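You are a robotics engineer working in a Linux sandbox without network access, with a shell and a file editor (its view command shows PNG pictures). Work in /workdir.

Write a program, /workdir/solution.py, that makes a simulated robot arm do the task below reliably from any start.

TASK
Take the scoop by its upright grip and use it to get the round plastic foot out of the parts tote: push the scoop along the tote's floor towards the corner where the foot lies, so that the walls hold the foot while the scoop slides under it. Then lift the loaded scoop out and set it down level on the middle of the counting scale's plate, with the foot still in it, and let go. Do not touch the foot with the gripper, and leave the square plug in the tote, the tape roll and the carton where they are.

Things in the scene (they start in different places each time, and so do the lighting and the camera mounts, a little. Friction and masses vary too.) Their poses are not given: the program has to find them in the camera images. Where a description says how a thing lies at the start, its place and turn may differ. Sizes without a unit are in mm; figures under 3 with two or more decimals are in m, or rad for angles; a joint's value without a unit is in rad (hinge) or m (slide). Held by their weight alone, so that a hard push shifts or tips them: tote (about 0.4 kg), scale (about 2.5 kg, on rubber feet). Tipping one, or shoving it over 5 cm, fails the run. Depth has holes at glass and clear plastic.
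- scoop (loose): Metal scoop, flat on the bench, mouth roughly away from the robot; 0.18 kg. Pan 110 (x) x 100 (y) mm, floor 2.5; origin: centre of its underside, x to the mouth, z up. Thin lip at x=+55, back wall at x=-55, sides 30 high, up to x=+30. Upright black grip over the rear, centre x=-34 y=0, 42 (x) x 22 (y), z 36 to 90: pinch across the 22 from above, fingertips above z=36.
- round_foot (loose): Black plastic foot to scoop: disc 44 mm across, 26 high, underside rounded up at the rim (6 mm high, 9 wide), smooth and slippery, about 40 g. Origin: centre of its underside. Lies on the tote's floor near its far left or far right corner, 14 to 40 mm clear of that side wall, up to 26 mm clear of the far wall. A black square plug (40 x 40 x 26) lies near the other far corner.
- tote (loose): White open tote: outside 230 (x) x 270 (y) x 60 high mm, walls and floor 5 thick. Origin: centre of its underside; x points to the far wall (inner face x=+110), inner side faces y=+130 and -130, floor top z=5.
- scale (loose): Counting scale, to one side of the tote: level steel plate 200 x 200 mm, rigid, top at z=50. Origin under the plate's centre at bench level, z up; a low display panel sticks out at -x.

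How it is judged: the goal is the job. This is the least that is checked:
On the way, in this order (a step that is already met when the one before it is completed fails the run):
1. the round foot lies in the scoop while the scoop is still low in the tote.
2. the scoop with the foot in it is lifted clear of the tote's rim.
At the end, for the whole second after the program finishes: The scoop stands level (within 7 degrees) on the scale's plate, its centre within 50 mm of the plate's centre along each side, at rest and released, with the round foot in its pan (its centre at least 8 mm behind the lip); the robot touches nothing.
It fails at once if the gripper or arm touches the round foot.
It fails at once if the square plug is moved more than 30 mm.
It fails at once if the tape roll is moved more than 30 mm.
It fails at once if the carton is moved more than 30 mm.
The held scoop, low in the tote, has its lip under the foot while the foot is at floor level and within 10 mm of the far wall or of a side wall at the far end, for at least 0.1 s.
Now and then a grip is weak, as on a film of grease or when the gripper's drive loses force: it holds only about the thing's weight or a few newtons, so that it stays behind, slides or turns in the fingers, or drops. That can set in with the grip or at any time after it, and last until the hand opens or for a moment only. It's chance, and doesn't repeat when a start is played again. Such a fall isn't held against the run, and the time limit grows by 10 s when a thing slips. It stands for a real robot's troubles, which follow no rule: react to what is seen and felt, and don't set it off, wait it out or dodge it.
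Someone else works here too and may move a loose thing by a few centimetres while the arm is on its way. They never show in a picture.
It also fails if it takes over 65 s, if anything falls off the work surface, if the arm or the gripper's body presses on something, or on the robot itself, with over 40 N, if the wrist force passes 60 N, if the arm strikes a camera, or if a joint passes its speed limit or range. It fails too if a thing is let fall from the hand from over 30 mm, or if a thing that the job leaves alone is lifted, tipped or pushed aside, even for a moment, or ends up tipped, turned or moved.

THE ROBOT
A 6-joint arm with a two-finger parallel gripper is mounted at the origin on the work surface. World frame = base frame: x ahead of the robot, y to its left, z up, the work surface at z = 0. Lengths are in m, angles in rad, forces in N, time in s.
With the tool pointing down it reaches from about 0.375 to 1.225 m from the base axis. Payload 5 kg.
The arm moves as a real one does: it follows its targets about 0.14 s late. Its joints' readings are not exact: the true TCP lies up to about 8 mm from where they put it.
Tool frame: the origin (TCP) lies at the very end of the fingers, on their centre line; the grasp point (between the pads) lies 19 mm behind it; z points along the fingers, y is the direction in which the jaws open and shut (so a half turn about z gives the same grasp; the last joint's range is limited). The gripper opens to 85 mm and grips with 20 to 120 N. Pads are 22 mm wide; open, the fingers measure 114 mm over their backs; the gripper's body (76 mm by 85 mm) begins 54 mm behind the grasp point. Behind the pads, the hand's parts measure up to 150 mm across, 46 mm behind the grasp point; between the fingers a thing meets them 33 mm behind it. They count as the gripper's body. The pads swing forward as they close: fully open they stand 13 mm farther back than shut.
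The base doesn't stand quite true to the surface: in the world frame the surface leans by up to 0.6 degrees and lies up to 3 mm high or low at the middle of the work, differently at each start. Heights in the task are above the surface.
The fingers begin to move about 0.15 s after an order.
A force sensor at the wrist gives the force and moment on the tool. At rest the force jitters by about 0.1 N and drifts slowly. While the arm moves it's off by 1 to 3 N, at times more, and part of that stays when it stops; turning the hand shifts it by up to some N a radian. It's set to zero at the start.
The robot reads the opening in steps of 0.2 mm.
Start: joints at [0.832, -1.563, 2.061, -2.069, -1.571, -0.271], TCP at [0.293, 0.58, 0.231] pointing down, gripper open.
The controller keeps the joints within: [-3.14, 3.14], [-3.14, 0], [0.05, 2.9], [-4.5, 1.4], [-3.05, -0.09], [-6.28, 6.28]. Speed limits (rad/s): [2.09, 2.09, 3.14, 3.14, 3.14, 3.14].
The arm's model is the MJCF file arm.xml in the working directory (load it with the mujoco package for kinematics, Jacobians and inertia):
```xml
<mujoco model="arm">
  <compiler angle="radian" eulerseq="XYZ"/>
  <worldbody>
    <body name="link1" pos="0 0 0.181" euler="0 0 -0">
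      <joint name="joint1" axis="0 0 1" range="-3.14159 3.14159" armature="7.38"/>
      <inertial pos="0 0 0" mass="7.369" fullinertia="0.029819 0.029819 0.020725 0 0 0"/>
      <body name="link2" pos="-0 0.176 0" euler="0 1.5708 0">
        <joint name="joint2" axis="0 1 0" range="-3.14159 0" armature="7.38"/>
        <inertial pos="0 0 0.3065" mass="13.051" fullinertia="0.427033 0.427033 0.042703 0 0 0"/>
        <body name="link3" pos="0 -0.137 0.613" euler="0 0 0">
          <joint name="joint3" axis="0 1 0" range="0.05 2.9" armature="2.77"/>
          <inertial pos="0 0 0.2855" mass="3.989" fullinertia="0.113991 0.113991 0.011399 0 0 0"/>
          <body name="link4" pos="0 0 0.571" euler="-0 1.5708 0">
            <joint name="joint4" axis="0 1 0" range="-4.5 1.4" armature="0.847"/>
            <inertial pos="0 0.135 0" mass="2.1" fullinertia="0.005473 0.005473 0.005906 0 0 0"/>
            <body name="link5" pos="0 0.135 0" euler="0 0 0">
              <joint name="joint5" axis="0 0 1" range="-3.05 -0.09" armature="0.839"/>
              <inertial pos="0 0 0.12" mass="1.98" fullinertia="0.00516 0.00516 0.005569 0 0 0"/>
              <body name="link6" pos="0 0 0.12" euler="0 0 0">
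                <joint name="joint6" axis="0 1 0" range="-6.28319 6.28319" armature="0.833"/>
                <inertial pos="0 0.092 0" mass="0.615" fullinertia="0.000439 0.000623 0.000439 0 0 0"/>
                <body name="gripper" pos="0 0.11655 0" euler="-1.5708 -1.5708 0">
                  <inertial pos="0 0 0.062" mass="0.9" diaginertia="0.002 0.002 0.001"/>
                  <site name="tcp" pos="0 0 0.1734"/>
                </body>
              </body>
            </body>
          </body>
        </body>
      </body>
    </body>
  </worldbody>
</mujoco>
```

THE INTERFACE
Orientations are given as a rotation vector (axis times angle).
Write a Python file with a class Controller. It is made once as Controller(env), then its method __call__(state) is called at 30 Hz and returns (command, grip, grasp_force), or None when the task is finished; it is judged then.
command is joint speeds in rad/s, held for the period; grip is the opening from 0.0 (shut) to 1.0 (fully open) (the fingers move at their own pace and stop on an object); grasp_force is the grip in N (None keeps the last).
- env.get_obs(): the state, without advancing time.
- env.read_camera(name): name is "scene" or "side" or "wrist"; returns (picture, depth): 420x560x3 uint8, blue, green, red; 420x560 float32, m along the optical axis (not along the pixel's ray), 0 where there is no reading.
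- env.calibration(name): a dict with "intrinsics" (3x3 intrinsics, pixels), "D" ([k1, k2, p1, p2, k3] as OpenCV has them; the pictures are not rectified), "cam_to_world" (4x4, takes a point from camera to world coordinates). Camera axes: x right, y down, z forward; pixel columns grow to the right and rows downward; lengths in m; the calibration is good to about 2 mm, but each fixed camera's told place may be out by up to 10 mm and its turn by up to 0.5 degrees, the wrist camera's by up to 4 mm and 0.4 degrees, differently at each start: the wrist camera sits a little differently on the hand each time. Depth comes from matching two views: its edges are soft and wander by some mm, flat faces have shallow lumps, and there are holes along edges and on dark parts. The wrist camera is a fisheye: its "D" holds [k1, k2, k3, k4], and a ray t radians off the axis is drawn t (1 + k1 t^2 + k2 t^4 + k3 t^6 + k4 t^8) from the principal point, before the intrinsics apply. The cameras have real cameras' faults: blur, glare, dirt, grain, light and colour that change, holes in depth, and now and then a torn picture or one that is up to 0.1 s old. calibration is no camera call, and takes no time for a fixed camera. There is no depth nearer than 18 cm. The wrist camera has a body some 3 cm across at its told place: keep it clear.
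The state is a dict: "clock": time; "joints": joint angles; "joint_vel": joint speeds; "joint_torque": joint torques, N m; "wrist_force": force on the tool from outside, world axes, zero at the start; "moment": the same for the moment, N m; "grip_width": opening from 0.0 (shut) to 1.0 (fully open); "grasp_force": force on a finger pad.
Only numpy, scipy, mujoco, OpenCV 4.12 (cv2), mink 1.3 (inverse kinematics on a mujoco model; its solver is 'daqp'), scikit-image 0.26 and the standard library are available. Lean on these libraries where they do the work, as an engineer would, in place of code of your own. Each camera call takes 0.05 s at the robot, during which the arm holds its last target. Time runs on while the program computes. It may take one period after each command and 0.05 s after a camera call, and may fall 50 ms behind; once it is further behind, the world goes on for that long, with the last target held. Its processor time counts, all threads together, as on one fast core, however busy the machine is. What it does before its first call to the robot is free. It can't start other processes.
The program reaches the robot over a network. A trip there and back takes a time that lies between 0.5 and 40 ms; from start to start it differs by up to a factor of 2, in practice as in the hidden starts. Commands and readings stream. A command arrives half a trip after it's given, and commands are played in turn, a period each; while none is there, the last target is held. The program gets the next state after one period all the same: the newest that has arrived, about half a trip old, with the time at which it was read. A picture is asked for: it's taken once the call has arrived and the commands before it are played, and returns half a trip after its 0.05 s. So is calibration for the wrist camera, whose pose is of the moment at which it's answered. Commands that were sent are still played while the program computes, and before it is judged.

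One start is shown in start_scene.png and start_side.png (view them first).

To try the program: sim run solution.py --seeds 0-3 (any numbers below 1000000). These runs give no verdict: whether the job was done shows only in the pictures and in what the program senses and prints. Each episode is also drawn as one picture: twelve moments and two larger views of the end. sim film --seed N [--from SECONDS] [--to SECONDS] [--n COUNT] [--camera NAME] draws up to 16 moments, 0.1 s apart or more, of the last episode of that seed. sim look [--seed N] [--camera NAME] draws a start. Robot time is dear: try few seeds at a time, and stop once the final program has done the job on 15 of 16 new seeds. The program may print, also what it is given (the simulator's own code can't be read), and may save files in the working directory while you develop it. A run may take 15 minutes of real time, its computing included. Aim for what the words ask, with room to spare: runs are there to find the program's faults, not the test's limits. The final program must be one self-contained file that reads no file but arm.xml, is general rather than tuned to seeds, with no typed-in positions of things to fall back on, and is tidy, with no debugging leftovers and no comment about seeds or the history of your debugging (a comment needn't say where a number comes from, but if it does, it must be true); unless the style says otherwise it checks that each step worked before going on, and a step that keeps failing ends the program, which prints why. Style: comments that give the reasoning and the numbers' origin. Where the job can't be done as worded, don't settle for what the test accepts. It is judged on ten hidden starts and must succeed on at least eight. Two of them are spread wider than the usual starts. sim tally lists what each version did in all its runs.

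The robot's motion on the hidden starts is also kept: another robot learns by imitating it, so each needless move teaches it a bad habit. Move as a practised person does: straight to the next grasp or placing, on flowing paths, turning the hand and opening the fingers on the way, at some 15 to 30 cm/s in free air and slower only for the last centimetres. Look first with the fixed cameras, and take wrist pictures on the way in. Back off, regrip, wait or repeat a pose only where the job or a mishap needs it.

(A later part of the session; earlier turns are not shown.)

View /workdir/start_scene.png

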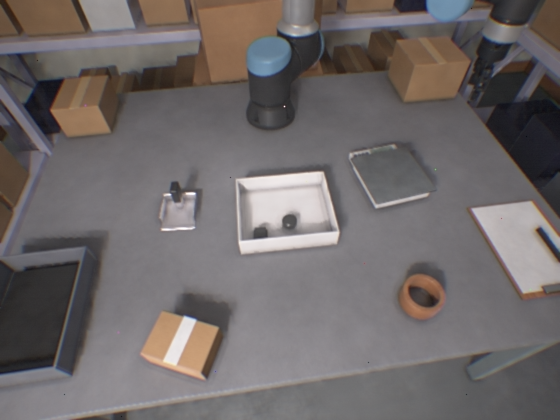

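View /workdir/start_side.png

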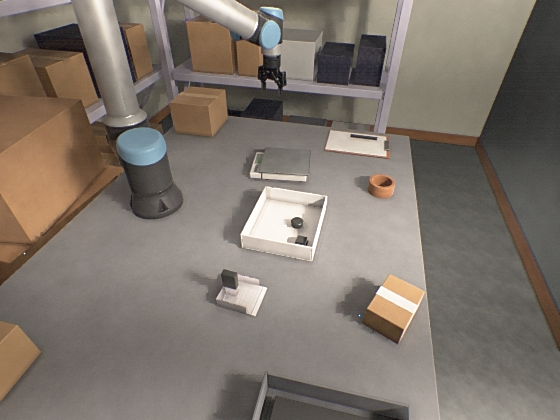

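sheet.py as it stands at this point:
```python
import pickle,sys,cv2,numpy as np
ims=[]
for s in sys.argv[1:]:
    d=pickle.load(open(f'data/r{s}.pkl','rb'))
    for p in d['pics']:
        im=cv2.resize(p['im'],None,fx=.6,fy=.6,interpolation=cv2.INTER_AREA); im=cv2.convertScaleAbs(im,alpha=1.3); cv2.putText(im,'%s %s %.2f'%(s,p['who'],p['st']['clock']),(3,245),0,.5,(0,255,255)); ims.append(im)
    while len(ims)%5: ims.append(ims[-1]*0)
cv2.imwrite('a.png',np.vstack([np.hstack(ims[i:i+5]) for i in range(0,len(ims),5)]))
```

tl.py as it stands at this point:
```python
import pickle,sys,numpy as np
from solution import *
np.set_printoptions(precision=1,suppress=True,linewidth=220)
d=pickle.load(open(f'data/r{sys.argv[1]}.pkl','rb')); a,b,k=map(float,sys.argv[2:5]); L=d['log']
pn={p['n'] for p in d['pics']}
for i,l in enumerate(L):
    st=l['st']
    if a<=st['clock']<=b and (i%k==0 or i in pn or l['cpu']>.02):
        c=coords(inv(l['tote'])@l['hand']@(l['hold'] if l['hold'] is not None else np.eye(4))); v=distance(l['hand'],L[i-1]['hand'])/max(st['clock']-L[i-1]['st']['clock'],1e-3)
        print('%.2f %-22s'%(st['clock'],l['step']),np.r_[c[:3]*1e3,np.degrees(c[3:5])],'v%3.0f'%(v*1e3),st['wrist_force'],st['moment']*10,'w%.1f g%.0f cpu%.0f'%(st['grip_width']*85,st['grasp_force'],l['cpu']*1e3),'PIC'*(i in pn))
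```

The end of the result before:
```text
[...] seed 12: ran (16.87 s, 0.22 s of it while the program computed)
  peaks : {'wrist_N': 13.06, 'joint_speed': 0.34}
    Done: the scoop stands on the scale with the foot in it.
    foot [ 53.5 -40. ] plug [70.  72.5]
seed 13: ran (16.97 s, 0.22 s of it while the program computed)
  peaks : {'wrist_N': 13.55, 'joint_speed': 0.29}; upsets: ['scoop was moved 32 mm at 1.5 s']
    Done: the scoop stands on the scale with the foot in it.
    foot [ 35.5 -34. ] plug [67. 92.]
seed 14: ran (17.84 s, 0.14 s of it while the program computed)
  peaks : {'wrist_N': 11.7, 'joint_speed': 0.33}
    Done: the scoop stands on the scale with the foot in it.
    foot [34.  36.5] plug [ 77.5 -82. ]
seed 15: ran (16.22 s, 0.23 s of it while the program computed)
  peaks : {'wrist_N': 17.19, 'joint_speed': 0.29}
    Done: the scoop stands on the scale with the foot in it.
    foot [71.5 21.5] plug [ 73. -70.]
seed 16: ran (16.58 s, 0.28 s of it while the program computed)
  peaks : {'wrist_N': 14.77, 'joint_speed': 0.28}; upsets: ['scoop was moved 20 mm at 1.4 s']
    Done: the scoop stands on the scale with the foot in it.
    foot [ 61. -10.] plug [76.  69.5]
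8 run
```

```bash
cd /workdir; python sheet.py 9 10 16; python tl.py 10 3.4 9 2; python tl.py 11 6.5 17 2
```

View /workdir/a.png

```text
3.43 grasp                  [-102.6  342.4   10.4   -8.     0. ] v 75 [ 0.5  0.7 -0.5] [-0.3 -0.  -0. ] w62.0 g0 cpu0 
3.50 grasp                  [-102.7  342.4    7.1   -8.     0. ] v 41 [ 0.4  0.4 -0.9] [-0.4 -0.  -0. ] w62.0 g0 cpu0 
3.57 grasp                  [-102.6  342.5    5.6   -8.     0. ] v 18 [ 0.9  0.4 -1.1] [-0.4 -0.1 -0.1] w60.7 g0 cpu0 
3.63 grasp                  [-102.6  342.5    5.    -8.     0. ] v  6 [ 0.9  0.6 -0.4] [-0.4  0.1 -0.1] w51.5 g0 cpu2 
3.70 grasp                  [-102.5  342.6    4.8   -8.     0. ] v  2 [0.6 0.4 0.1] [-0.4  0.1  0. ] w41.4 g0 cpu1 
3.77 grasp                  [-102.5  342.6    4.8   -8.     0. ] v  1 [0.8 0.4 0.2] [-0.4  0.2  0.2] w31.3 g0 cpu1 
3.83 grasp                  [-102.5  342.6    4.8   -8.     0. ] v  1 [-1.9 -4.  13.3] [-12.5   6.2  -0.7] w21.5 g20 cpu0 
3.90 carry_to_tote/pause    [-102.5  342.8    4.8   -8.     0. ] v  2 [1.2 0.7 3.2] [-0.7 -0.5  0.1] w20.6 g98 cpu1 
3.97 carry_to_tote/pause    [-102.5  342.8    4.8   -8.     0. ] v  1 [1.2 0.7 1.2] [-0.6 -1.   0.1] w20.6 g98 cpu1 
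4.03 carry_to_tote/pause    [-102.9  342.6    5.1   -8.     0. ] v 10 [ 0.5  0.4 -2.9] [-0.4  0.2  0.1] w20.6 g98 cpu0 
4.10 carry_to_tote/pause    [-103.1  342.4    7.2   -8.     0.1] v 41 [ 0.9  1.5 -3.4] [-0.4  0.1 -0.1] w21.5 g30 cpu0 
4.17 carry_to_tote/pause    [-103.1  342.4   12.2   -8.     0.1] v 88 [ 0.3  0.9 -1.2] [-0.3  0.4 -0.3] w21.7 g10 cpu0 
4.23 carry_to_tote/pause    [-103.1  342.4   20.8   -8.     0.1] v142 [ 0.   1.2 -1.8] [-0.7  0.1 -0.2] w21.7 g7 cpu0 
4.27 recover/set_down       [-103.   342.4   26.3   -8.     0.1] v166 [ 0.3  1.9 -1.5] [-0.8  0.1  0. ] w21.7 g6 cpu68 PIC
4.40 recover/let_go         [-101.9  342.9   48.    -8.    -0.1] v160 [0.6 0.5 1.9] [ 0.1 -0.4  0.1] w8.8 g0 cpu0 
4.47 recover/let_go         [-102.3  342.6   54.1   -8.    -0. ] v103 [-0.4 -1.2 -1.8] [-0.4  0.4  0.1] w0.4 g0 cpu0 
4.53 recover/let_go         [-102.5  342.4   64.4   -8.     0. ] v168 [-0.9 -0.3 -0.3] [-0.3  0.   0.1] w0.0 g0 cpu1 
4.60 recover/let_go         [-102.2  342.6   76.3   -8.    -0. ] v178 [ 1.8 -1.7  0.1] [-0.  -0.3 -0.1] w5.9 g0 cpu0 
4.67 recover/let_go         [-101.9  342.7   86.6   -8.    -0.1] v145 [-0.2 -0.8  0.4] [-0.1 -0.1 -0. ] w15.8 g0 cpu0 
4.73 recover/let_go         [-101.8  342.8   93.9   -8.    -0.1] v 96 [ 0.5 -0.1  0.4] [ 0.  -0.2 -0.1] w25.6 g0 cpu0 
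4.80 recover/let_go         [-101.8  342.8   97.9   -8.    -0.1] v 49 [0.2 0.3 1. ] [-0.1 -0.  -0.1] w35.7 g0 cpu0 
4.87 recover/let_go         [-101.9  342.7   99.6   -8.    -0.1] v 19 [0.5 0.7 0.4] [-0.2  0.  -0. ] w45.5 g0 cpu0 
4.93 recover/let_go         [-102.1  342.6  100.3   -8.    -0. ] v 11 [ 0.5  0.6 -0.3] [-0.2 -0.  -0.2] w55.4 g0 cpu0 
5.00 recover/let_go         [-102.2  342.5  101.7   -8.    -0. ] v 26 [-0.1  0.4 -0.6] [-0.2 -0.1 -0. ] w61.7 g0 cpu1 
5.07 recover/let_go         [-102.4  342.4  105.2   -8.    -0. ] v 64 [ 0.9 -0.7 -1.6] [-0.2 -0.  -0.1] w62.0 g0 cpu0 
5.13 recover/let_go         [-102.5  342.4  112.    -8.     0. ] v115 [-1.1 -0.2 -2.3] [-0.2 -0.   0. ] w62.0 g0 cpu0 
5.20 recover/let_go         [-102.4  342.4  122.2   -8.     0. ] v165 [-0.9  1.2 -1.5] [-0.   0.1  0. ] w62.0 g0 cpu0 
5.27 recover/let_go         [-102.3  342.5  134.7   -8.    -0. ] v193 [ 0.6  0.3 -0.2] [-0.2 -0.  -0. ] w62.0 g0 cpu0 
5.33 recover/let_go         [-102.   342.7  147.2   -8.    -0. ] v183 [ 1.6 -0.5  0.6] [-0.2  0.  -0. ] w62.0 g0 cpu0 
5.40 recover/let_go         [-101.9  342.8  157.5   -8.    -0.1] v143 [1.9 0.2 0.3] [-0.1  0.1 -0. ] w62.0 g0 cpu0 
5.47 recover/let_go         [-101.8  342.8  164.4   -8.    -0.1] v 91 [ 0.3 -0.3  0.9] [-0.3  0.1 -0.1] w62.0 g0 cpu2 
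5.53 recover/until          [-101.9  342.8  168.2   -8.    -0.1] v 45 [0.4 0.5 0.4] [-0.2  0.2 -0.1] w62.0 g0 cpu0 
5.60 recover/until          [-102.   342.7  169.6   -8.    -0.1] v 16 [0.1 0.6 0.6] [-0.3 -0.  -0.2] w62.0 g0 cpu0 
5.67 recover/until          [-102.   342.7  169.7   -8.    -0.1] v  3 [0.1 0.6 0.4] [-0.2  0.  -0.1] w62.0 g0 cpu1 
5.73 recover/until          [-102.1  342.6  168.6   -8.    -0. ] v 20 [0.2 0.4 0.3] [-0.1 -0.  -0. ] w62.0 g0 cpu0 
5.80 recover/until          [-102.1  342.6  166.7   -8.    -0. ] v 31 [-0.   0.2 -0.2] [-0.1 -0.  -0.1] w62.0 g0 cpu0 
5.87 recover/until          [-102.2  342.6  164.4   -8.    -0. ] v 35 [ 0.9  0.7 -0.8] [-0.2 -0.1  0. ] w62.0 g0 cpu1 
5.93 recover/until          [-102.2  342.5  162.3   -8.    -0. ] v 30 [ 0.7  0.9 -0. ] [-0.2 -0.  -0.1] w62.0 g0 cpu0 
6.00 recover/until          [-102.3  342.5  160.9   -8.     0. ] v 18 [ 0.4  0.9 -0.1] [-0.2 -0.  -0. ] w62.0 g0 cpu0 
6.07 recover/until          [-102.3  342.5  160.3   -8.     0. ] v  7 [ 0.5  0.6 -0.2] [-0.1  0.1 -0.1] w62.0 g0 cpu0 
6.10 grasp/come_in          [-102.3  342.5  160.2   -8.     0. ] v  4 [ 0.3  0.3 -0.3] [-0.1  0.  -0.1] w62.0 g0 cpu330 PIC
6.18 grasp/come_in          [-102.2  342.5  160.    -8.     0. ] v  2 [ 0.4  0.3 -0.1] [-0.1  0.   0. ] w62.0 g0 cpu1 
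6.25 grasp/come_in          [-102.2  342.6  160.    -8.     0. ] v  2 [ 0.7  0.5 -0.1] [-0.  -0.1 -0.1] w62.0 g0 cpu0 
6.32 grasp/come_in          [-102.2  342.7  159.3   -8.    -0. ] v 14 [ 1.1  0.1 -0.2] [-0.3  0.1  0.1] w62.0 g0 cpu0 
6.38 grasp/come_in          [-102.1  342.9  156.8   -8.    -0. ] v 49 [0.6 0.2 0.7] [-0.3 -0.  -0.2] w62.0 g0 cpu0 
6.45 grasp/come_in          [-102.3  343.3  150.9   -7.9   -0. ] v102 [0.2 0.  2. ] [-0.2  0.1 -0.1] w62.0 g0 cpu0 
6.52 grasp/come_in          [-102.6  344.   142.1   -7.8   -0. ] v143 [1.1 0.4 0.5] [-0.2  0.1 -0.1] w62.0 g0 cpu1 
6.58 grasp/come_in          [-103.   344.6  131.2   -7.7    0. ] v168 [-0.3  1.4 -0.6] [-0.4  0.1 -0.1] w62.0 g0 cpu0 
6.65 grasp/come_in          [-103.5  345.   120.2   -7.6    0.1] v162 [ 0.4  0.4 -1.8] [-0.3  0.3 -0.1] w62.0 g0 cpu0 
6.72 grasp/come_in          [-103.9  345.3  110.8   -7.5    0.1] v133 [0.9 0.2 0.3] [-0.4  0.1 -0.1] w62.0 g0 cpu0 
6.75 grasp/come_in          [-104.   345.4  106.9   -7.5    0.1] v118 [-0.   1.  -0.8] [-0.3  0.2 -0.1] w62.0 g0 cpu97 PIC
6.83 grasp/come_in          [-104.2  345.6   99.3   -7.5    0.1] v 91 [ 0.2  0.4 -0.8] [-0.5  0.1 -0.1] w62.0 g0 cpu1 
6.90 grasp/come_in          [-104.1  345.8   95.4   -7.4    0.1] v 56 [-0.   0.4  0.6] [-0.4 -0.1 -0. ] w62.0 g0 cpu1 
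6.97 grasp/come_in          [-104.   345.8   91.2   -7.5    0.1] v 66 [0.8 0.2 0.1] [-0.3  0.1 -0.2] w62.0 g0 cpu1 
7.03 grasp/come_in          [-104.   345.7   86.5   -7.6    0.1] v 71 [1.3 0.5 0.3] [-0.3  0.2 -0. ] w62.0 g0 cpu0 
7.10 grasp/come_in          [-104.1  345.4   81.7   -7.8    0. ] v 71 [ 0.1  0.3 -0.7] [-0.2  0.1  0. ] w62.0 g0 cpu0 
7.17 grasp/come_in          [-104.1  345.    77.    -8.1    0. ] v 72 [ 0.4 -0.2 -1.2] [-0.3  0.  -0. ] w62.0 g0 cpu0 
7.20 grasp/come_in          [-104.1  344.9   74.5   -8.2    0. ] v 73 [ 0.6 -0.  -0.9] [-0.4  0.2 -0.1] w62.0 g0 cpu129 PIC
7.28 grasp/until_clear      [-104.3  344.7   68.7   -8.3    0. ] v 70 [-0.  -0.9 -0.7] [-0.5  0.3  0.1] w62.0 g0 cpu5 
7.35 grasp/until_clear      [-104.3  344.7   65.3   -8.4    0. ] v 52 [0.1 0.4 0.9] [-0.4  0.1 -0.1] w62.0 g0 cpu2 
7.42 grasp/until_clear      [-104.1  344.8   61.1   -8.4    0. ] v 64 [0.5 0.7 0.5] [-0.4  0.2  0.1] w62.0 g0 cpu2 
7.48 grasp/until_clear      [-104.   344.9   56.1   -8.4    0. ] v 79 [0.7 0.8 0.2] [-0.4  0.3 -0.1] w62.0 g0 cpu0 
7.55 grasp/until_clear      [-103.8  345.1   50.    -8.3   -0. ] v 96 [-0.3  0.   0.8] [-0.3 -0.   0. ] w62.0 g0 cpu0 
7.62 grasp/until_clear      [-103.7  345.3   42.8   -8.3   -0. ] v112 [0.2 0.1 0.8] [-0.3 -0.  -0.1] w62.0 g0 cpu0 
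7.68 grasp/until_clear      [-103.7  345.4   34.9   -8.2   -0. ] v120 [ 1.7 -0.4  0.3] [-0.4  0.3  0.1] w62.0 g0 cpu0 
7.75 grasp/until_clear      [-103.6  345.5   26.9   -8.2    0. ] v119 [ 1.1 -0.9  0.9] [-0.3  0.2  0. ] w62.0 g0 cpu0 
7.82 grasp/until_clear      [-103.7  345.6   19.3   -8.2    0. ] v112 [ 0.7  0.5 -0.1] [-0.3 -0.1  0. ] w62.0 g0 cpu0 
7.88 grasp                  [-103.8  345.6   12.9   -8.2    0. ] v 90 [-0.4 -0.2 -0.3] [-0.4  0.1 -0.1] w62.0 g0 cpu0 
7.95 grasp                  [-103.8  345.5    8.4   -8.2    0. ] v 58 [-0.2 -0.2 -0.2] [-0.5  0.1 -0.1] w62.0 g0 cpu0 
8.02 grasp                  [-103.9  345.6    6.1   -8.2    0. ] v 29 [ 0.2 -0.2 -0.8] [-0.5  0.1 -0.1] w62.0 g0 cpu0 
8.08 grasp                  [-103.8  345.6    5.2   -8.2    0. ] v 10 [ 0.5  0.5 -0.1] [-0.3  0.1 -0. ] w56.3 g0 cpu1 
8.15 grasp                  [-103.7  345.6    4.9   -8.2    0. ] v  3 [ 0.3  0.8 -0.1] [-0.4  0.1 -0.1] w46.4 g0 cpu0 
8.22 grasp                  [-103.7  345.7    4.8   -8.2    0. ] v  1 [0.1 0.5 0.1] [-0.4  0.2 -0.2] w36.3 g0 cpu0 
8.28 grasp                  [-103.7  345.7    4.8   -8.2    0. ] v  0 [-1.1 -5.4  2.8] [-14.    4.3  -0.1] w26.5 g2 cpu1 
8.35 carry_to_tote/pause    [-103.6  345.9    4.8   -8.2    0. ] v 17 [0.1 0.8 4.2] [-1.   0.9 -0.1] w20.6 g98 cpu3 
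8.42 carry_to_tote/pause    [-103.7  345.9    4.7   -8.2    0. ] v  0 [0.6 1.  4. ] [-1.2 -0.4  0. ] w20.6 g98 cpu0 
8.48 carry_to_tote/pause    [-103.8  345.8    4.8   -8.2    0. ] v  6 [ 0.6  0.4 -1.5] [-0.5 -0.2 -0.1] w20.6 g97 cpu0 
8.55 carry_to_tote/pause    [-104.2  345.6    5.8   -8.2    0.1] v 22 [ 0.1  0.3 -2.9] [-0.4  0.4 -0.2] w20.6 g97 cpu0 
8.62 carry_to_tote/pause    [-104.4  345.5    9.2   -8.2    0.1] v 63 [-0.5  0.5 -1.7] [-0.4  0.3 -0.1] w20.6 g97 cpu0 
8.68 carry_to_tote/pause    [-104.4  345.4   15.9   -8.2    0.1] v114 [-0.7  0.1 -4.1] [-0.3 -0.  -0.1] w20.6 g97 cpu0 
8.75 carry_to_tote/until    [-102.9  346.5   24.4   -8.7    0.2] v166 [-0.5 -0.4 -4.3] [-0.5  0.3 -0.1] w20.6 g97 cpu53 PIC
8.87 carry_to_tote/come_in  [-102.3  346.9   44.6   -8.7    0.1] v146 [-0.4  0.7 -3. ] [-0.  -0.2 -0.1] w20.6 g97 cpu0 
8.93 carry_to_tote/come_in  [-102.6  346.7   55.2   -8.7    0.2] v168 [-1.2  0.5 -3.2] [-0.3  0.7 -0. ] w20.6 g97 cpu2 
9.00 carry_to_tote/come_in  [-102.3  346.5   67.7   -8.7    0.1] v191 [-0.5  2.  -1.6] [ 0.6  0.4 -0.1] w20.6 g97 cpu1 
6.50 carry_to_tote/come_in  [ 1.3 22.4 99.3  0.6  0.6] v 66 [-1.7  0.5 -2. ] [-0.1 -0.1  0. ] w20.6 g98 cpu1 
6.57 carry_to_tote/come_in  [ 1.6 22.7 94.5  0.5  0.5] v 74 [-0.9  0.1 -1.4] [-0.3  0.2 -0. ] w20.6 g98 cpu1 
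6.63 carry_to_tote/come_in  [ 2.1 23.4 89.7  0.4  0.4] v 73 [-1.   1.3 -1.9] [-0.2  0.2  0.1] w20.6 g98 cpu0 
6.70 carry_to_tote/come_in  [ 2.9 24.4 85.5  0.3  0.3] v 64 [-0.3  0.6 -3.3] [-0.   0.2  0.1] w20.6 g98 cpu0 
6.73 carry_to_tote/come_in  [ 3.4 24.9 83.5  0.4  0.4] v 57 [ 0.6  1.3 -2.3] [-0.2  0.2  0. ] w20.6 g98 cpu37 PIC
6.82 carry_to_tote/come_in  [ 3.1 25.2 84.5  0.4  0.3] v 41 [-0.4  1.7 -2.8] [-0.   0.2  0.1] w20.6 g98 cpu39 
6.85 scoop_foot/until_clear [ 3.3 25.4 83.8  0.3  0.3] v 22 [-0.4  0.9 -2.2] [0.  0.3 0.2] w20.6 g98 cpu42 
6.88 scoop_foot/until_clear [ 3.4 25.5 83.2  0.3  0.3] v 18 [-0.2  0.5 -1.5] [-0.1  0.3  0. ] w20.6 g98 cpu1 
6.95 scoop_foot/until_clear [ 3.5 25.5 82.4  0.3  0.3] v 12 [-0.2  0.5 -1.7] [-0.3  0.5  0.1] w20.6 g98 cpu0 
7.02 scoop_foot/until_clear [ 3.5 25.7 80.9  0.3  0.5] v 27 [-1.8  0.4 -1. ] [-0.2  1.1  0.1] w20.6 g98 cpu1 
7.08 scoop_foot/until_clear [ 3.7 25.8 77.7  0.2  1.3] v 59 [-1.6  0.7 -0.6] [0.  1.3 0.2] w20.6 g98 cpu0 
7.15 scoop_foot/until_clear [ 3.8 25.9 71.7  0.1  2.8] v 99 [-1.5  0.9 -0.5] [-0.1  0.4 -0. ] w20.6 g98 cpu1 
7.22 scoop_foot/until_clear [ 4.2 25.9 63.8  0.1  4.9] v124 [-0.2  0.1 -1.4] [-0.4 -1.8  0.1] w20.6 g98 cpu0 
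7.28 scoop_foot/until_clear [ 4.7 25.9 55.   0.   6.9] v134 [ 0.8  0.3 -0.2] [-0.7 -3.7  0. ] w20.6 g98 cpu0 
7.35 scoop_foot/until_clear [ 5.  25.9 45.9  0.   8.3] v138 [ 0.4  0.3 -3.1] [-1.  -4.6  0.1] w20.6 g98 cpu0 
7.42 scoop_foot/until_clear [ 4.9 25.9 36.8  0.   9. ] v135 [-0.5  0.2 -2.2] [-0.8 -4.6 -0. ] w20.6 g98 cpu0 
7.48 scoop_foot/until_clear [ 4.9 26.  28.8  0.   9.2] v112 [-0.8  0.3 -2.9] [-0.8 -4.3  0.1] w20.6 g98 cpu0 
7.55 scoop_foot/until_clear [ 5.6 26.  23.  -0.   8.9] v 80 [-1.   0.1 -2.2] [-0.6 -3.9  0.1] w20.6 g98 cpu0 
7.62 scoop_foot/touch_down  [ 7.5 26.  19.7 -0.   8.2] v 55 [-0.7  0.6 -2. ] [-0.8 -3.5 -0.1] w20.6 g98 cpu1 
7.68 scoop_foot/touch_down  [10.3 26.  17.7 -0.   7.1] v 51 [-0.8  0.7 -0.5] [-0.5 -2.6  0.1] w20.6 g98 cpu0 
7.75 scoop_foot/touch_down  [13.1 26.1 16.2 -0.   5.9] v 45 [-0.4  0.2 -1. ] [-0.6 -2.1 -0.1] w20.6 g98 cpu0 
7.82 scoop_foot/touch_down  [15.3 26.1 14.9 -0.   5. ] v 35 [-0.4  0.2 -1.1] [-0.2 -1.4 -0.2] w20.6 g98 cpu0 
7.88 scoop_foot/touch_down  [16.7 26.1 13.8 -0.   4.5] v 24 [-1.   0.4 -1.6] [-0.4 -1.1  0.1] w20.6 g98 cpu1 
7.95 scoop_foot/touch_down  [17.3 26.  12.7 -0.   4.2] v 19 [-1.2  1.  -1.3] [-0.4 -1.3  0.1] w20.6 g98 cpu0 
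8.02 scoop_foot/touch_down  [17.7 26.  11.5 -0.   4.1] v 17 [-0.8  0.4 -1.6] [-0.4 -1.5  0.1] w20.6 g98 cpu0 
8.08 scoop_foot/touch_down  [17.8 26.  10.4 -0.   4. ] v 17 [-0.6  0.3 -1.5] [-0.3 -1.5 -0.1] w20.6 g98 cpu0 
8.15 scoop_foot/touch_down  [17.9 26.   9.4 -0.   4. ] v 16 [ 0.3  0.3 -1.7] [-0.2 -1.3  0.2] w20.6 g98 cpu1 
8.22 scoop_foot/touch_down  [17.9 26.   8.3  0.   4. ] v 16 [-0.2  0.1 -1. ] [-0.3 -1.5 -0.1] w20.6 g98 cpu0 
8.28 scoop_foot/touch_down  [17.9 26.   7.2  0.   4. ] v 16 [-0.5 -0.4  1.2] [-0.7 -0.9 -0.2] w20.6 g98 cpu0 
8.35 scoop_foot/push        [18.2 25.9  6.5 -0.   4. ] v 12 [-2.3  0.4  8.3] [-0.8 -0.8  0.1] w20.6 g99 cpu0 
8.42 scoop_foot/push        [18.5 25.9  6.5 -0.   4. ] v  7 [ 0.6 -0.2  4.6] [-2.5 -9.4  0.1] w20.6 g99 cpu0 
8.48 scoop_foot/push        [18.7 25.9  7.   0.   4. ] v  6 [-0.2  0.1  1.2] [-2.1 -4.3 -0.1] w20.6 g99 cpu0 
8.55 scoop_foot/push        [19.4 26.   7.1  0.   4. ] v 15 [-1.4  0.   1. ] [-0.9 -0.6 -0.1] w20.6 g99 cpu0 
8.62 scoop_foot/push        [21.2 26.   7.2  0.   4. ] v 32 [-1.6  0.2  1.3] [-0.8 -0.8 -0. ] w20.6 g98 cpu0 
8.68 scoop_foot/push        [24.1 26.   7.2 -0.   4. ] v 47 [-1.   0.7  0.4] [-0.7 -0.9  0. ] w20.6 g98 cpu0 
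8.75 scoop_foot/push        [27.7 26.   7.2 -0.   4. ] v 55 [-1.6  0.4  0. ] [-0.8 -0.8 -0. ] w20.6 g98 cpu1 
8.82 scoop_foot/push        [31.5 26.   7.2 -0.   4. ] v 58 [-1.   0.2  0.3] [-0.6 -0.9  0. ] w20.6 g98 cpu0 
8.88 scoop_foot/push        [35.4 26.   7.2 -0.   4. ] v 59 [-0.4 -0.6  0. ] [-0.6 -0.9  0.1] w20.6 g98 cpu0 
8.95 scoop_foot/push        [39.4 26.   7.2 -0.   4. ] v 60 [-1.3 -0.3 -0.2] [-0.6 -1.  -0.1] w20.6 g98 cpu1 
9.02 scoop_foot/push        [43.4 26.   7.2 -0.   4. ] v 60 [-1.3 -0.9 -0.8] [-0.6 -0.9 -0. ] w20.6 g98 cpu0 
9.08 scoop_foot/push        [47.4 26.   7.2 -0.   4. ] v 60 [-1.2  0.2 -0.5] [-0.6 -1.1 -0.1] w20.6 g98 cpu0 
9.15 scoop_foot/push        [51.4 26.   7.2 -0.   4. ] v 60 [-0.5 -0.6 -0.1] [-0.7 -1.  -0.1] w20.6 g98 cpu0 
9.22 scoop_foot/push        [55.4 26.   7.1 -0.   4. ] v 60 [-0.4 -0.6  0.5] [-0.7 -1.  -0. ] w20.6 g98 cpu0 
9.28 scoop_foot/push        [59.4 26.   7.1 -0.   4. ] v 60 [-0.5  0.5 -0.3] [-0.7 -1.   0.1] w20.6 g98 cpu0 
9.35 scoop_foot/push        [63.4 26.   7.1 -0.   4. ] v 60 [-1.   1.1 -0.8] [-0.6 -1.   0. ] w20.6 g98 cpu0 
9.42 scoop_foot/push        [67.4 26.   7.1 -0.   4. ] v 60 [-0.6  0.6 -0.2] [-0.7 -1.1  0.1] w20.6 g98 cpu0 
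9.48 scoop_foot/push        [71.4 26.   7.1  0.   4. ] v 60 [-0.7  0.8 -1.2] [-0.8 -1.  -0.1] w20.6 g98 cpu0 
9.55 scoop_foot/push        [75.4 26.   7.1  0.   4. ] v 59 [-0.6  0.2 -0.7] [-0.5 -1.2 -0.1] w20.6 g98 cpu0 
9.62 scoop_foot/push        [79.4 26.   7.   0.   4. ] v 60 [-1.4  0.3 -0.2] [-0.7 -0.8 -0.1] w20.6 g98 cpu0 
9.68 scoop_foot/push        [83.4 26.   7.  -0.   4. ] v 60 [-0.2  0.1 -0.7] [-0.8 -0.8  0.1] w20.6 g98 cpu0 
9.75 scoop_foot/push        [87.4 26.   7.  -0.   4. ] v 60 [-1.6  1.3 -0.3] [-0.8 -0.8  0.2] w20.6 g98 cpu0 
9.82 scoop_foot/push        [91.4 26.   7.   0.   4. ] v 60 [-0.8 -0.1 -0.4] [-0.8 -0.6  0.1] w20.6 g98 cpu0 
9.88 scoop_foot/push        [95.4 26.   6.9 -0.   4. ] v 60 [-2.  -0.3  0.3] [-0.5 -0.7 -0.2] w20.6 g98 cpu0 
9.95 scoop_foot/push        [99.3 26.   6.9 -0.   4. ] v 58 [-1.7  0.1  0.4] [-0.5 -1.3  0. ] w20.6 g98 cpu0 
10.02 scoop_foot/push        [102.7  26.    6.9  -0.    4. ] v 49 [-0.7  0.2 -0.2] [-0.7 -1.3 -0. ] w20.6 g98 cpu0 
10.08 lift_loaded/until      [105.1  26.    7.1  -0.    3.9] v 36 [ 0.2  0.8 -0.1] [-0.7 -1.7  0.1] w20.6 g98 cpu48 PIC
10.20 lift_loaded/until      [107.2  26.    7.   -0.    3.9] v 10 [-0.5  0.1 -0. ] [-0.7 -1.1 -0.2] w20.6 g98 cpu0 
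10.27 lift_loaded/until      [107.5  26.    7.1  -0.    3.8] v  4 [ 0.1  0.1 -0.3] [-0.7 -1.2 -0.2] w20.6 g98 cpu1 
10.33 lift_loaded/until      [107.6  25.9   7.5  -0.    3.6] v  8 [ 0.3  0.4 -2.2] [-0.4 -1.9 -0.1] w20.6 g98 cpu1 
10.40 lift_loaded/until      [107.4  25.9   8.7  -0.    3. ] v 23 [ 0.7  0.1 -1.9] [-0.4 -1.9 -0.1] w20.6 g98 cpu0 
10.47 lift_loaded/until      [107.2  25.9  11.   -0.    1.8] v 39 [ 1.3  1.2 -2.4] [-0.4 -1.4  0.1] w20.6 g98 cpu0 
10.53 lift_loaded/until      [106.6  25.9  14.3  -0.   -0. ] v 55 [ 1.4  1.1 -2.2] [-0.1 -0.2  0.1] w20.6 g98 cpu1 
10.60 lift_loaded/until      [105.8  25.9  18.5  -0.   -2.3] v 66 [ 0.3  0.1 -1.9] [ 0.1  1.3 -0.1] w20.6 g98 cpu1 
10.67 lift_loaded/until      [104.7  25.9  23.   -0.1  -4.7] v 68 [-1.   0.7 -1.1] [ 0.4  3.2 -0.1] w20.6 g98 cpu0 
10.73 lift_loaded/until      [103.6  25.9  27.2  -0.1  -7. ] v 64 [-1.4  0.2 -3.2] [ 0.4  4.9 -0. ] w20.6 g98 cpu0 
10.80 lift_loaded/until      [102.6  25.9  31.2  -0.1  -8.7] v 63 [-1.7  0.5 -2.9] [ 0.8  5.9 -0.1] w20.6 g98 cpu0 
10.87 lift_loaded/until      [102.   26.   35.7  -0.1  -9.9] v 70 [-1.8  0.7 -3. ] [0.4 6.5 0.1] w20.6 g98 cpu1 
10.93 lift_loaded/until      [101.7  25.9  41.3  -0.1 -10.6] v 88 [-1.   0.7 -3.6] [ 0.9  6.8 -0.1] w20.6 g98 cpu1 
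11.00 lift_loaded/until      [101.6  25.8  48.2  -0.1 -10.8] v112 [-0.7  1.4 -3.1] [ 0.9  6.4 -0.1] w20.6 g98 cpu40 PIC
11.12 lift_loaded/until      [102.3  25.7  61.3  -0.1 -11. ] v 94 [-0.9  0.  -3.3] [ 0.5  5.7 -0.1] w20.6 g98 cpu0 
11.18 lift_loaded/until      [102.2  25.7  68.   -0.1 -11. ] v109 [-1.9  0.8 -3.2] [ 0.8  6.3 -0.1] w20.6 g98 cpu0 
11.25 deliver/until          [102.4  25.6  76.5  -0.1 -11. ] v132 [-1.  -0.9 -3.2] [ 0.6  6.1 -0.1] w20.6 g98 cpu2 
11.32 deliver/until          [102.6  25.5  85.5  -0.1 -11. ] v132 [-0.4  0.2 -1.7] [ 0.7  5.6 -0.1] w20.6 g98 cpu1 
11.38 deliver/until          [102.8  25.3  93.4  -0.1 -11.1] v113 [-1.3  0.7 -1.3] [1.  5.4 0.1] w20.6 g98 cpu1 
11.45 deliver/until          [102.8  24.4  99.4  -0.1 -11.1] v 84 [-1.2  0.8 -1.8] [1.4 5.2 0.3] w20.6 g98 cpu0 
11.52 deliver/until          [102.5  21.9 103.2  -0.1 -11.1] v 67 [-0.3  1.5 -1.5] [1.8 5.1 0.6] w20.6 g98 cpu0 
11.58 deliver/until          [101.6  17.1 105.2  -0.1 -11.1] v 86 [-1.   1.3 -2.4] [2.3 5.1 0.5] w20.6 g98 cpu0 
11.65 deliver/until          [100.2   9.6 105.9  -0.1 -11.1] v127 [-0.   0.8 -2.1] [2.2 5.2 0.5] w20.6 g98 cpu0 
11.72 deliver/until          [ 98.3  -0.8 106.1  -0.1 -11.1] v169 [ 0.9  0.5 -1.7] [2.3 5.3 0.4] w20.6 g98 cpu0 
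11.78 deliver/until          [ 96.  -13.7 106.2  -0.1 -11.1] v204 [ 0.9  1.6 -1.2] [1.6 5.5 0.3] w20.6 g98 cpu0 
11.85 deliver/until          [ 93.5 -28.2 106.2  -0.1 -11.1] v226 [-1.8  0.4 -1.5] [0.9 5.8 0.1] w20.6 g98 cpu0 
11.92 deliver/until          [ 90.8 -43.5 106.3  -0.2 -11.1] v234 [-1.3  1.  -1.9] [0.7 5.7 0.1] w20.6 g98 cpu0 
11.98 deliver/until          [ 88.1 -59.1 106.3  -0.2 -11.1] v238 [-0.4  2.8 -2.3] [0.8 5.8 0.1] w20.6 g98 cpu0 
12.05 deliver/until          [ 85.3 -74.8 106.3  -0.2 -11.1] v240 [-1.9  1.1 -1.9] [0.5 5.8 0.1] w20.6 g98 cpu0 
12.12 deliver/until          [ 82.5 -90.5 106.4  -0.2 -11.1] v239 [-0.1  1.3 -0.4] [0.7 5.8 0. ] w20.6 g98 cpu0 
12.18 deliver/until          [  79.7 -106.3  106.4   -0.2  -11.1] v240 [-0.8  1.5 -2.6] [ 0.6  5.9 -0. ] w20.6 g98 cpu0 
12.25 deliver/until          [  77.  -122.   106.4   -0.2  -11.1] v240 [-0.2  0.4 -2.5] [0.5 5.7 0.1] w20.6 g98 cpu0 
12.32 deliver/until          [  74.2 -137.8  106.5   -0.2  -11.1] v239 [ 0.2 -0.2 -2.8] [0.7 5.9 0. ] w20.6 g98 cpu0 
12.38 deliver/until          [  71.4 -153.5  106.5   -0.3  -11.1] v240 [-1.8  0.2 -1.8] [ 0.6  5.8 -0.1] w20.6 g98 cpu0 
12.45 deliver/until          [  68.6 -169.2  106.5   -0.3  -11.1] v240 [-1.7  0.7 -1.5] [0.6 5.9 0.1] w20.6 g98 cpu0 
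12.52 deliver/until          [  65.8 -185.   106.6   -0.3  -11.1] v239 [-2.  -0.8 -1.7] [0.5 5.9 0. ] w20.6 g98 cpu0 
12.58 deliver/until          [  63.  -200.7  106.6   -0.3  -11.1] v240 [-0.2 -0.2 -1.7] [ 0.6  5.9 -0.1] w20.6 g98 cpu0 
12.65 deliver/until          [  60.2 -216.5  106.6   -0.3  -11.1] v240 [-1.7  1.1 -2.4] [0.5 5.9 0.1] w20.6 g98 cpu0 
12.72 deliver/until          [  57.4 -232.2  106.7   -0.3  -11.1] v239 [-0.9 -0.3 -2.8] [0.6 6.  0.1] w20.6 g98 cpu0 
12.78 deliver/until          [  54.6 -248.   106.7   -0.3  -11.1] v240 [ 0.2  1.1 -2.9] [0.5 5.9 0.1] w20.6 g98 cpu0 
12.85 deliver/until          [  51.9 -263.7  106.8   -0.4  -11.1] v239 [-0.8  1.  -2.5] [ 0.4  6.1 -0.1] w20.6 g98 cpu0 
12.92 deliver/until          [  49.2 -278.9  106.8   -0.4  -11.1] v228 [-2.4 -0.8 -2.7] [-0.2  6.3 -0.2] w20.6 g98 cpu0 
12.98 deliver/until          [  46.7 -292.8  106.9   -0.4  -11.1] v205 [-0.8 -1.1 -1.3] [-0.7  6.4 -0.2] w20.6 g98 cpu1 
13.02 deliver/tick           [  45.5 -298.9  106.8   -0.4  -11.1] v188 [-1.1 -1.6 -1.1] [-0.9  6.3 -0.4] w20.6 g98 cpu39 PIC
13.10 deliver/touch_down     [  43.3 -311.   106.9   -0.4  -11.1] v147 [-2.  -2.7 -1. ] [-2.4  6.7 -0.7] w20.6 g98 cpu38 
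13.17 deliver/touch_down     [  42.3 -316.5  106.9   -0.4  -11.1] v 76 [-0.7  0.2 -1.2] [ 0.2  6.1 -0.2] w20.6 g98 cpu0 
13.23 deliver/touch_down     [  41.4 -320.7  106.6   -0.4  -11. ] v 61 [-2.2 -0.2 -1.6] [-0.4  6.5 -0.1] w20.6 g98 cpu0 
13.30 deliver/touch_down     [  41.1 -323.4  105.5   -0.4  -10.8] v 39 [-1.8 -0.3 -1.5] [-0.2  6.4 -0. ] w20.6 g98 cpu0 
13.37 deliver/touch_down     [  40.9 -324.6  102.6   -0.5  -10.1] v 52 [-1.3  0.2 -2.1] [-0.1  6.3 -0.2] w20.6 g98 cpu0 
13.43 deliver/touch_down     [  41.1 -324.9   97.7   -0.5   -8.9] v 81 [-0.2  0.7 -2.1] [ 0.1  5.6 -0.1] w20.6 g98 cpu0 
13.50 deliver/touch_down     [  41.4 -324.8   91.1   -0.5   -7.4] v104 [-1.4 -0.5 -0.4] [0.2 4.7 0.1] w20.6 g98 cpu0 
13.57 deliver/touch_down     [  41.9 -324.4   83.7   -0.6   -5.7] v114 [-1.4 -0.7 -1. ] [0.3 3.5 0.1] w20.6 g98 cpu0 
13.63 deliver/touch_down     [  42.3 -324.    76.1   -0.6   -3.9] v114 [-1.  -0.3 -2.2] [0.2 2.5 0.2] w20.6 g98 cpu1 
13.70 deliver/touch_down     [  42.8 -323.6   69.2   -0.6   -2.3] v100 [-0.8  0.4 -2. ] [0.  1.3 0. ] w20.6 g98 cpu1 
13.77 deliver/touch_down     [  43.1 -323.2   63.9   -0.6   -1. ] v 73 [-0.3  0.9 -2.1] [-0.1  0.3  0.2] w20.6 g98 cpu0 
13.83 deliver/touch_down     [  43.4 -323.1   60.4   -0.6   -0.3] v 44 [-0.7  0.4 -2.1] [-0.  -0.   0.2] w20.6 g98 cpu0 
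13.90 deliver/touch_down     [  43.5 -323.    58.2   -0.6    0. ] v 29 [ 0.4  0.5 -2.4] [-0.2  0.1  0. ] w20.6 g98 cpu0 
13.97 deliver/touch_down     [  43.4 -322.9   56.6   -0.7    0.2] v 21 [ 0.3  0.8 -2.2] [-0.   0.4  0.1] w20.6 g98 cpu0 
14.03 deliver/touch_down     [  43.4 -322.9   55.4   -0.7    0.2] v 18 [-0.7  1.  -1.6] [-0.   0.4  0.1] w20.6 g98 cpu0 
14.10 deliver/touch_down     [  43.3 -322.9   54.3   -0.7    0.3] v 17 [-0.9  0.5 -1.7] [-0.   0.5  0. ] w20.6 g98 cpu0 
14.17 deliver/touch_down     [  43.3 -322.9   53.2   -0.7    0.3] v 16 [-0.9 -0.1 -1.9] [-0.1  0.5  0. ] w20.6 g98 cpu1 
14.23 deliver/touch_down     [  43.3 -322.9   52.1   -0.7    0.3] v 16 [-0.6  0.8 -1.2] [0.3 0.8 0.1] w20.6 g98 cpu0 
14.30 deliver/let_go         [  43.7 -322.2   54.    -1.     0.1] v 16 [-2.5  3.6 19.7] [6.2 6.3 0.3] w20.6 g101 cpu0 
14.37 deliver/let_go         [  43.8 -322.4   54.2   -1.     0.1] v  6 [-0.3 -0.5  1.8] [-3.5  0.2  0.1] w20.6 g99 cpu0 
14.43 deliver/let_go         [  43.4 -321.9   54.3   -1.     0.1] v  8 [-1.3  0.1 -1.5] [-0.4  1.4 -0. ] w21.9 g11 cpu0 
14.50 deliver/let_go         [  43.4 -321.9   54.5   -1.     0.1] v  4 [-0.7  0.3  0.6] [-0.1  0.1  0.1] w31.3 g0 cpu1 
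14.57 deliver/let_go         [  43.3 -321.8   54.6   -1.     0.1] v  1 [-0.5  0.1  0.6] [-0.1  0.   0.1] w41.2 g0 cpu0 
14.63 deliver/let_go         [  43.3 -321.8   54.7   -1.     0.1] v  2 [-0.6  0.3  0.5] [-0.1  0.  -0. ] w51.0 g0 cpu0 
14.70 deliver/let_go         [  43.3 -321.7   55.2   -1.     0.2] v 12 [-0.8  1.   0.7] [-0.2  0.   0.1] w60.7 g0 cpu0 
14.77 deliver/let_go         [  43.2 -321.7   57.5   -1.     0.2] v 42 [-0.4  0.6 -0.7] [0.  0.  0.1] w62.0 g0 cpu0 
14.83 deliver/let_go         [  43.1 -321.6   62.5   -1.     0.2] v 88 [-0.6  1.9 -1.2] [-0.1  0.1 -0. ] w62.0 g0 cpu1 
14.90 deliver/let_go         [  43.1 -321.6   71.    -1.     0.2] v141 [-0.7  2.4 -0.8] [-0.1  0.1  0.1] w62.0 g0 cpu0 
14.97 deliver/let_go         [  43.2 -321.6   82.6   -1.     0.2] v183 [ 1.1  1.3 -0. ] [-0.1  0.2  0.1] w62.0 g0 cpu0 
15.03 deliver/let_go         [  43.5 -321.8   95.4   -1.     0.2] v193 [-0.2  0.4  0.7] [-0.2  0.1 -0. ] w62.0 g0 cpu0 
15.10 deliver/let_go         [  43.7 -322.   107.    -1.     0.1] v165 [0.1 1.  1.9] [-0.   0.2 -0. ] w62.0 g0 cpu1 
15.17 deliver/let_go         [  43.8 -322.   115.7   -1.     0.1] v117 [-1.1 -0.1  1.4] [-0.1  0.  -0. ] w62.0 g0 cpu0 
15.23                        [  43.8 -322.   121.    -1.     0.1] v 67 [-1.   0.5  1. ] [-0.1  0.2  0.1] w62.0 g0 cpu55 PIC
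```

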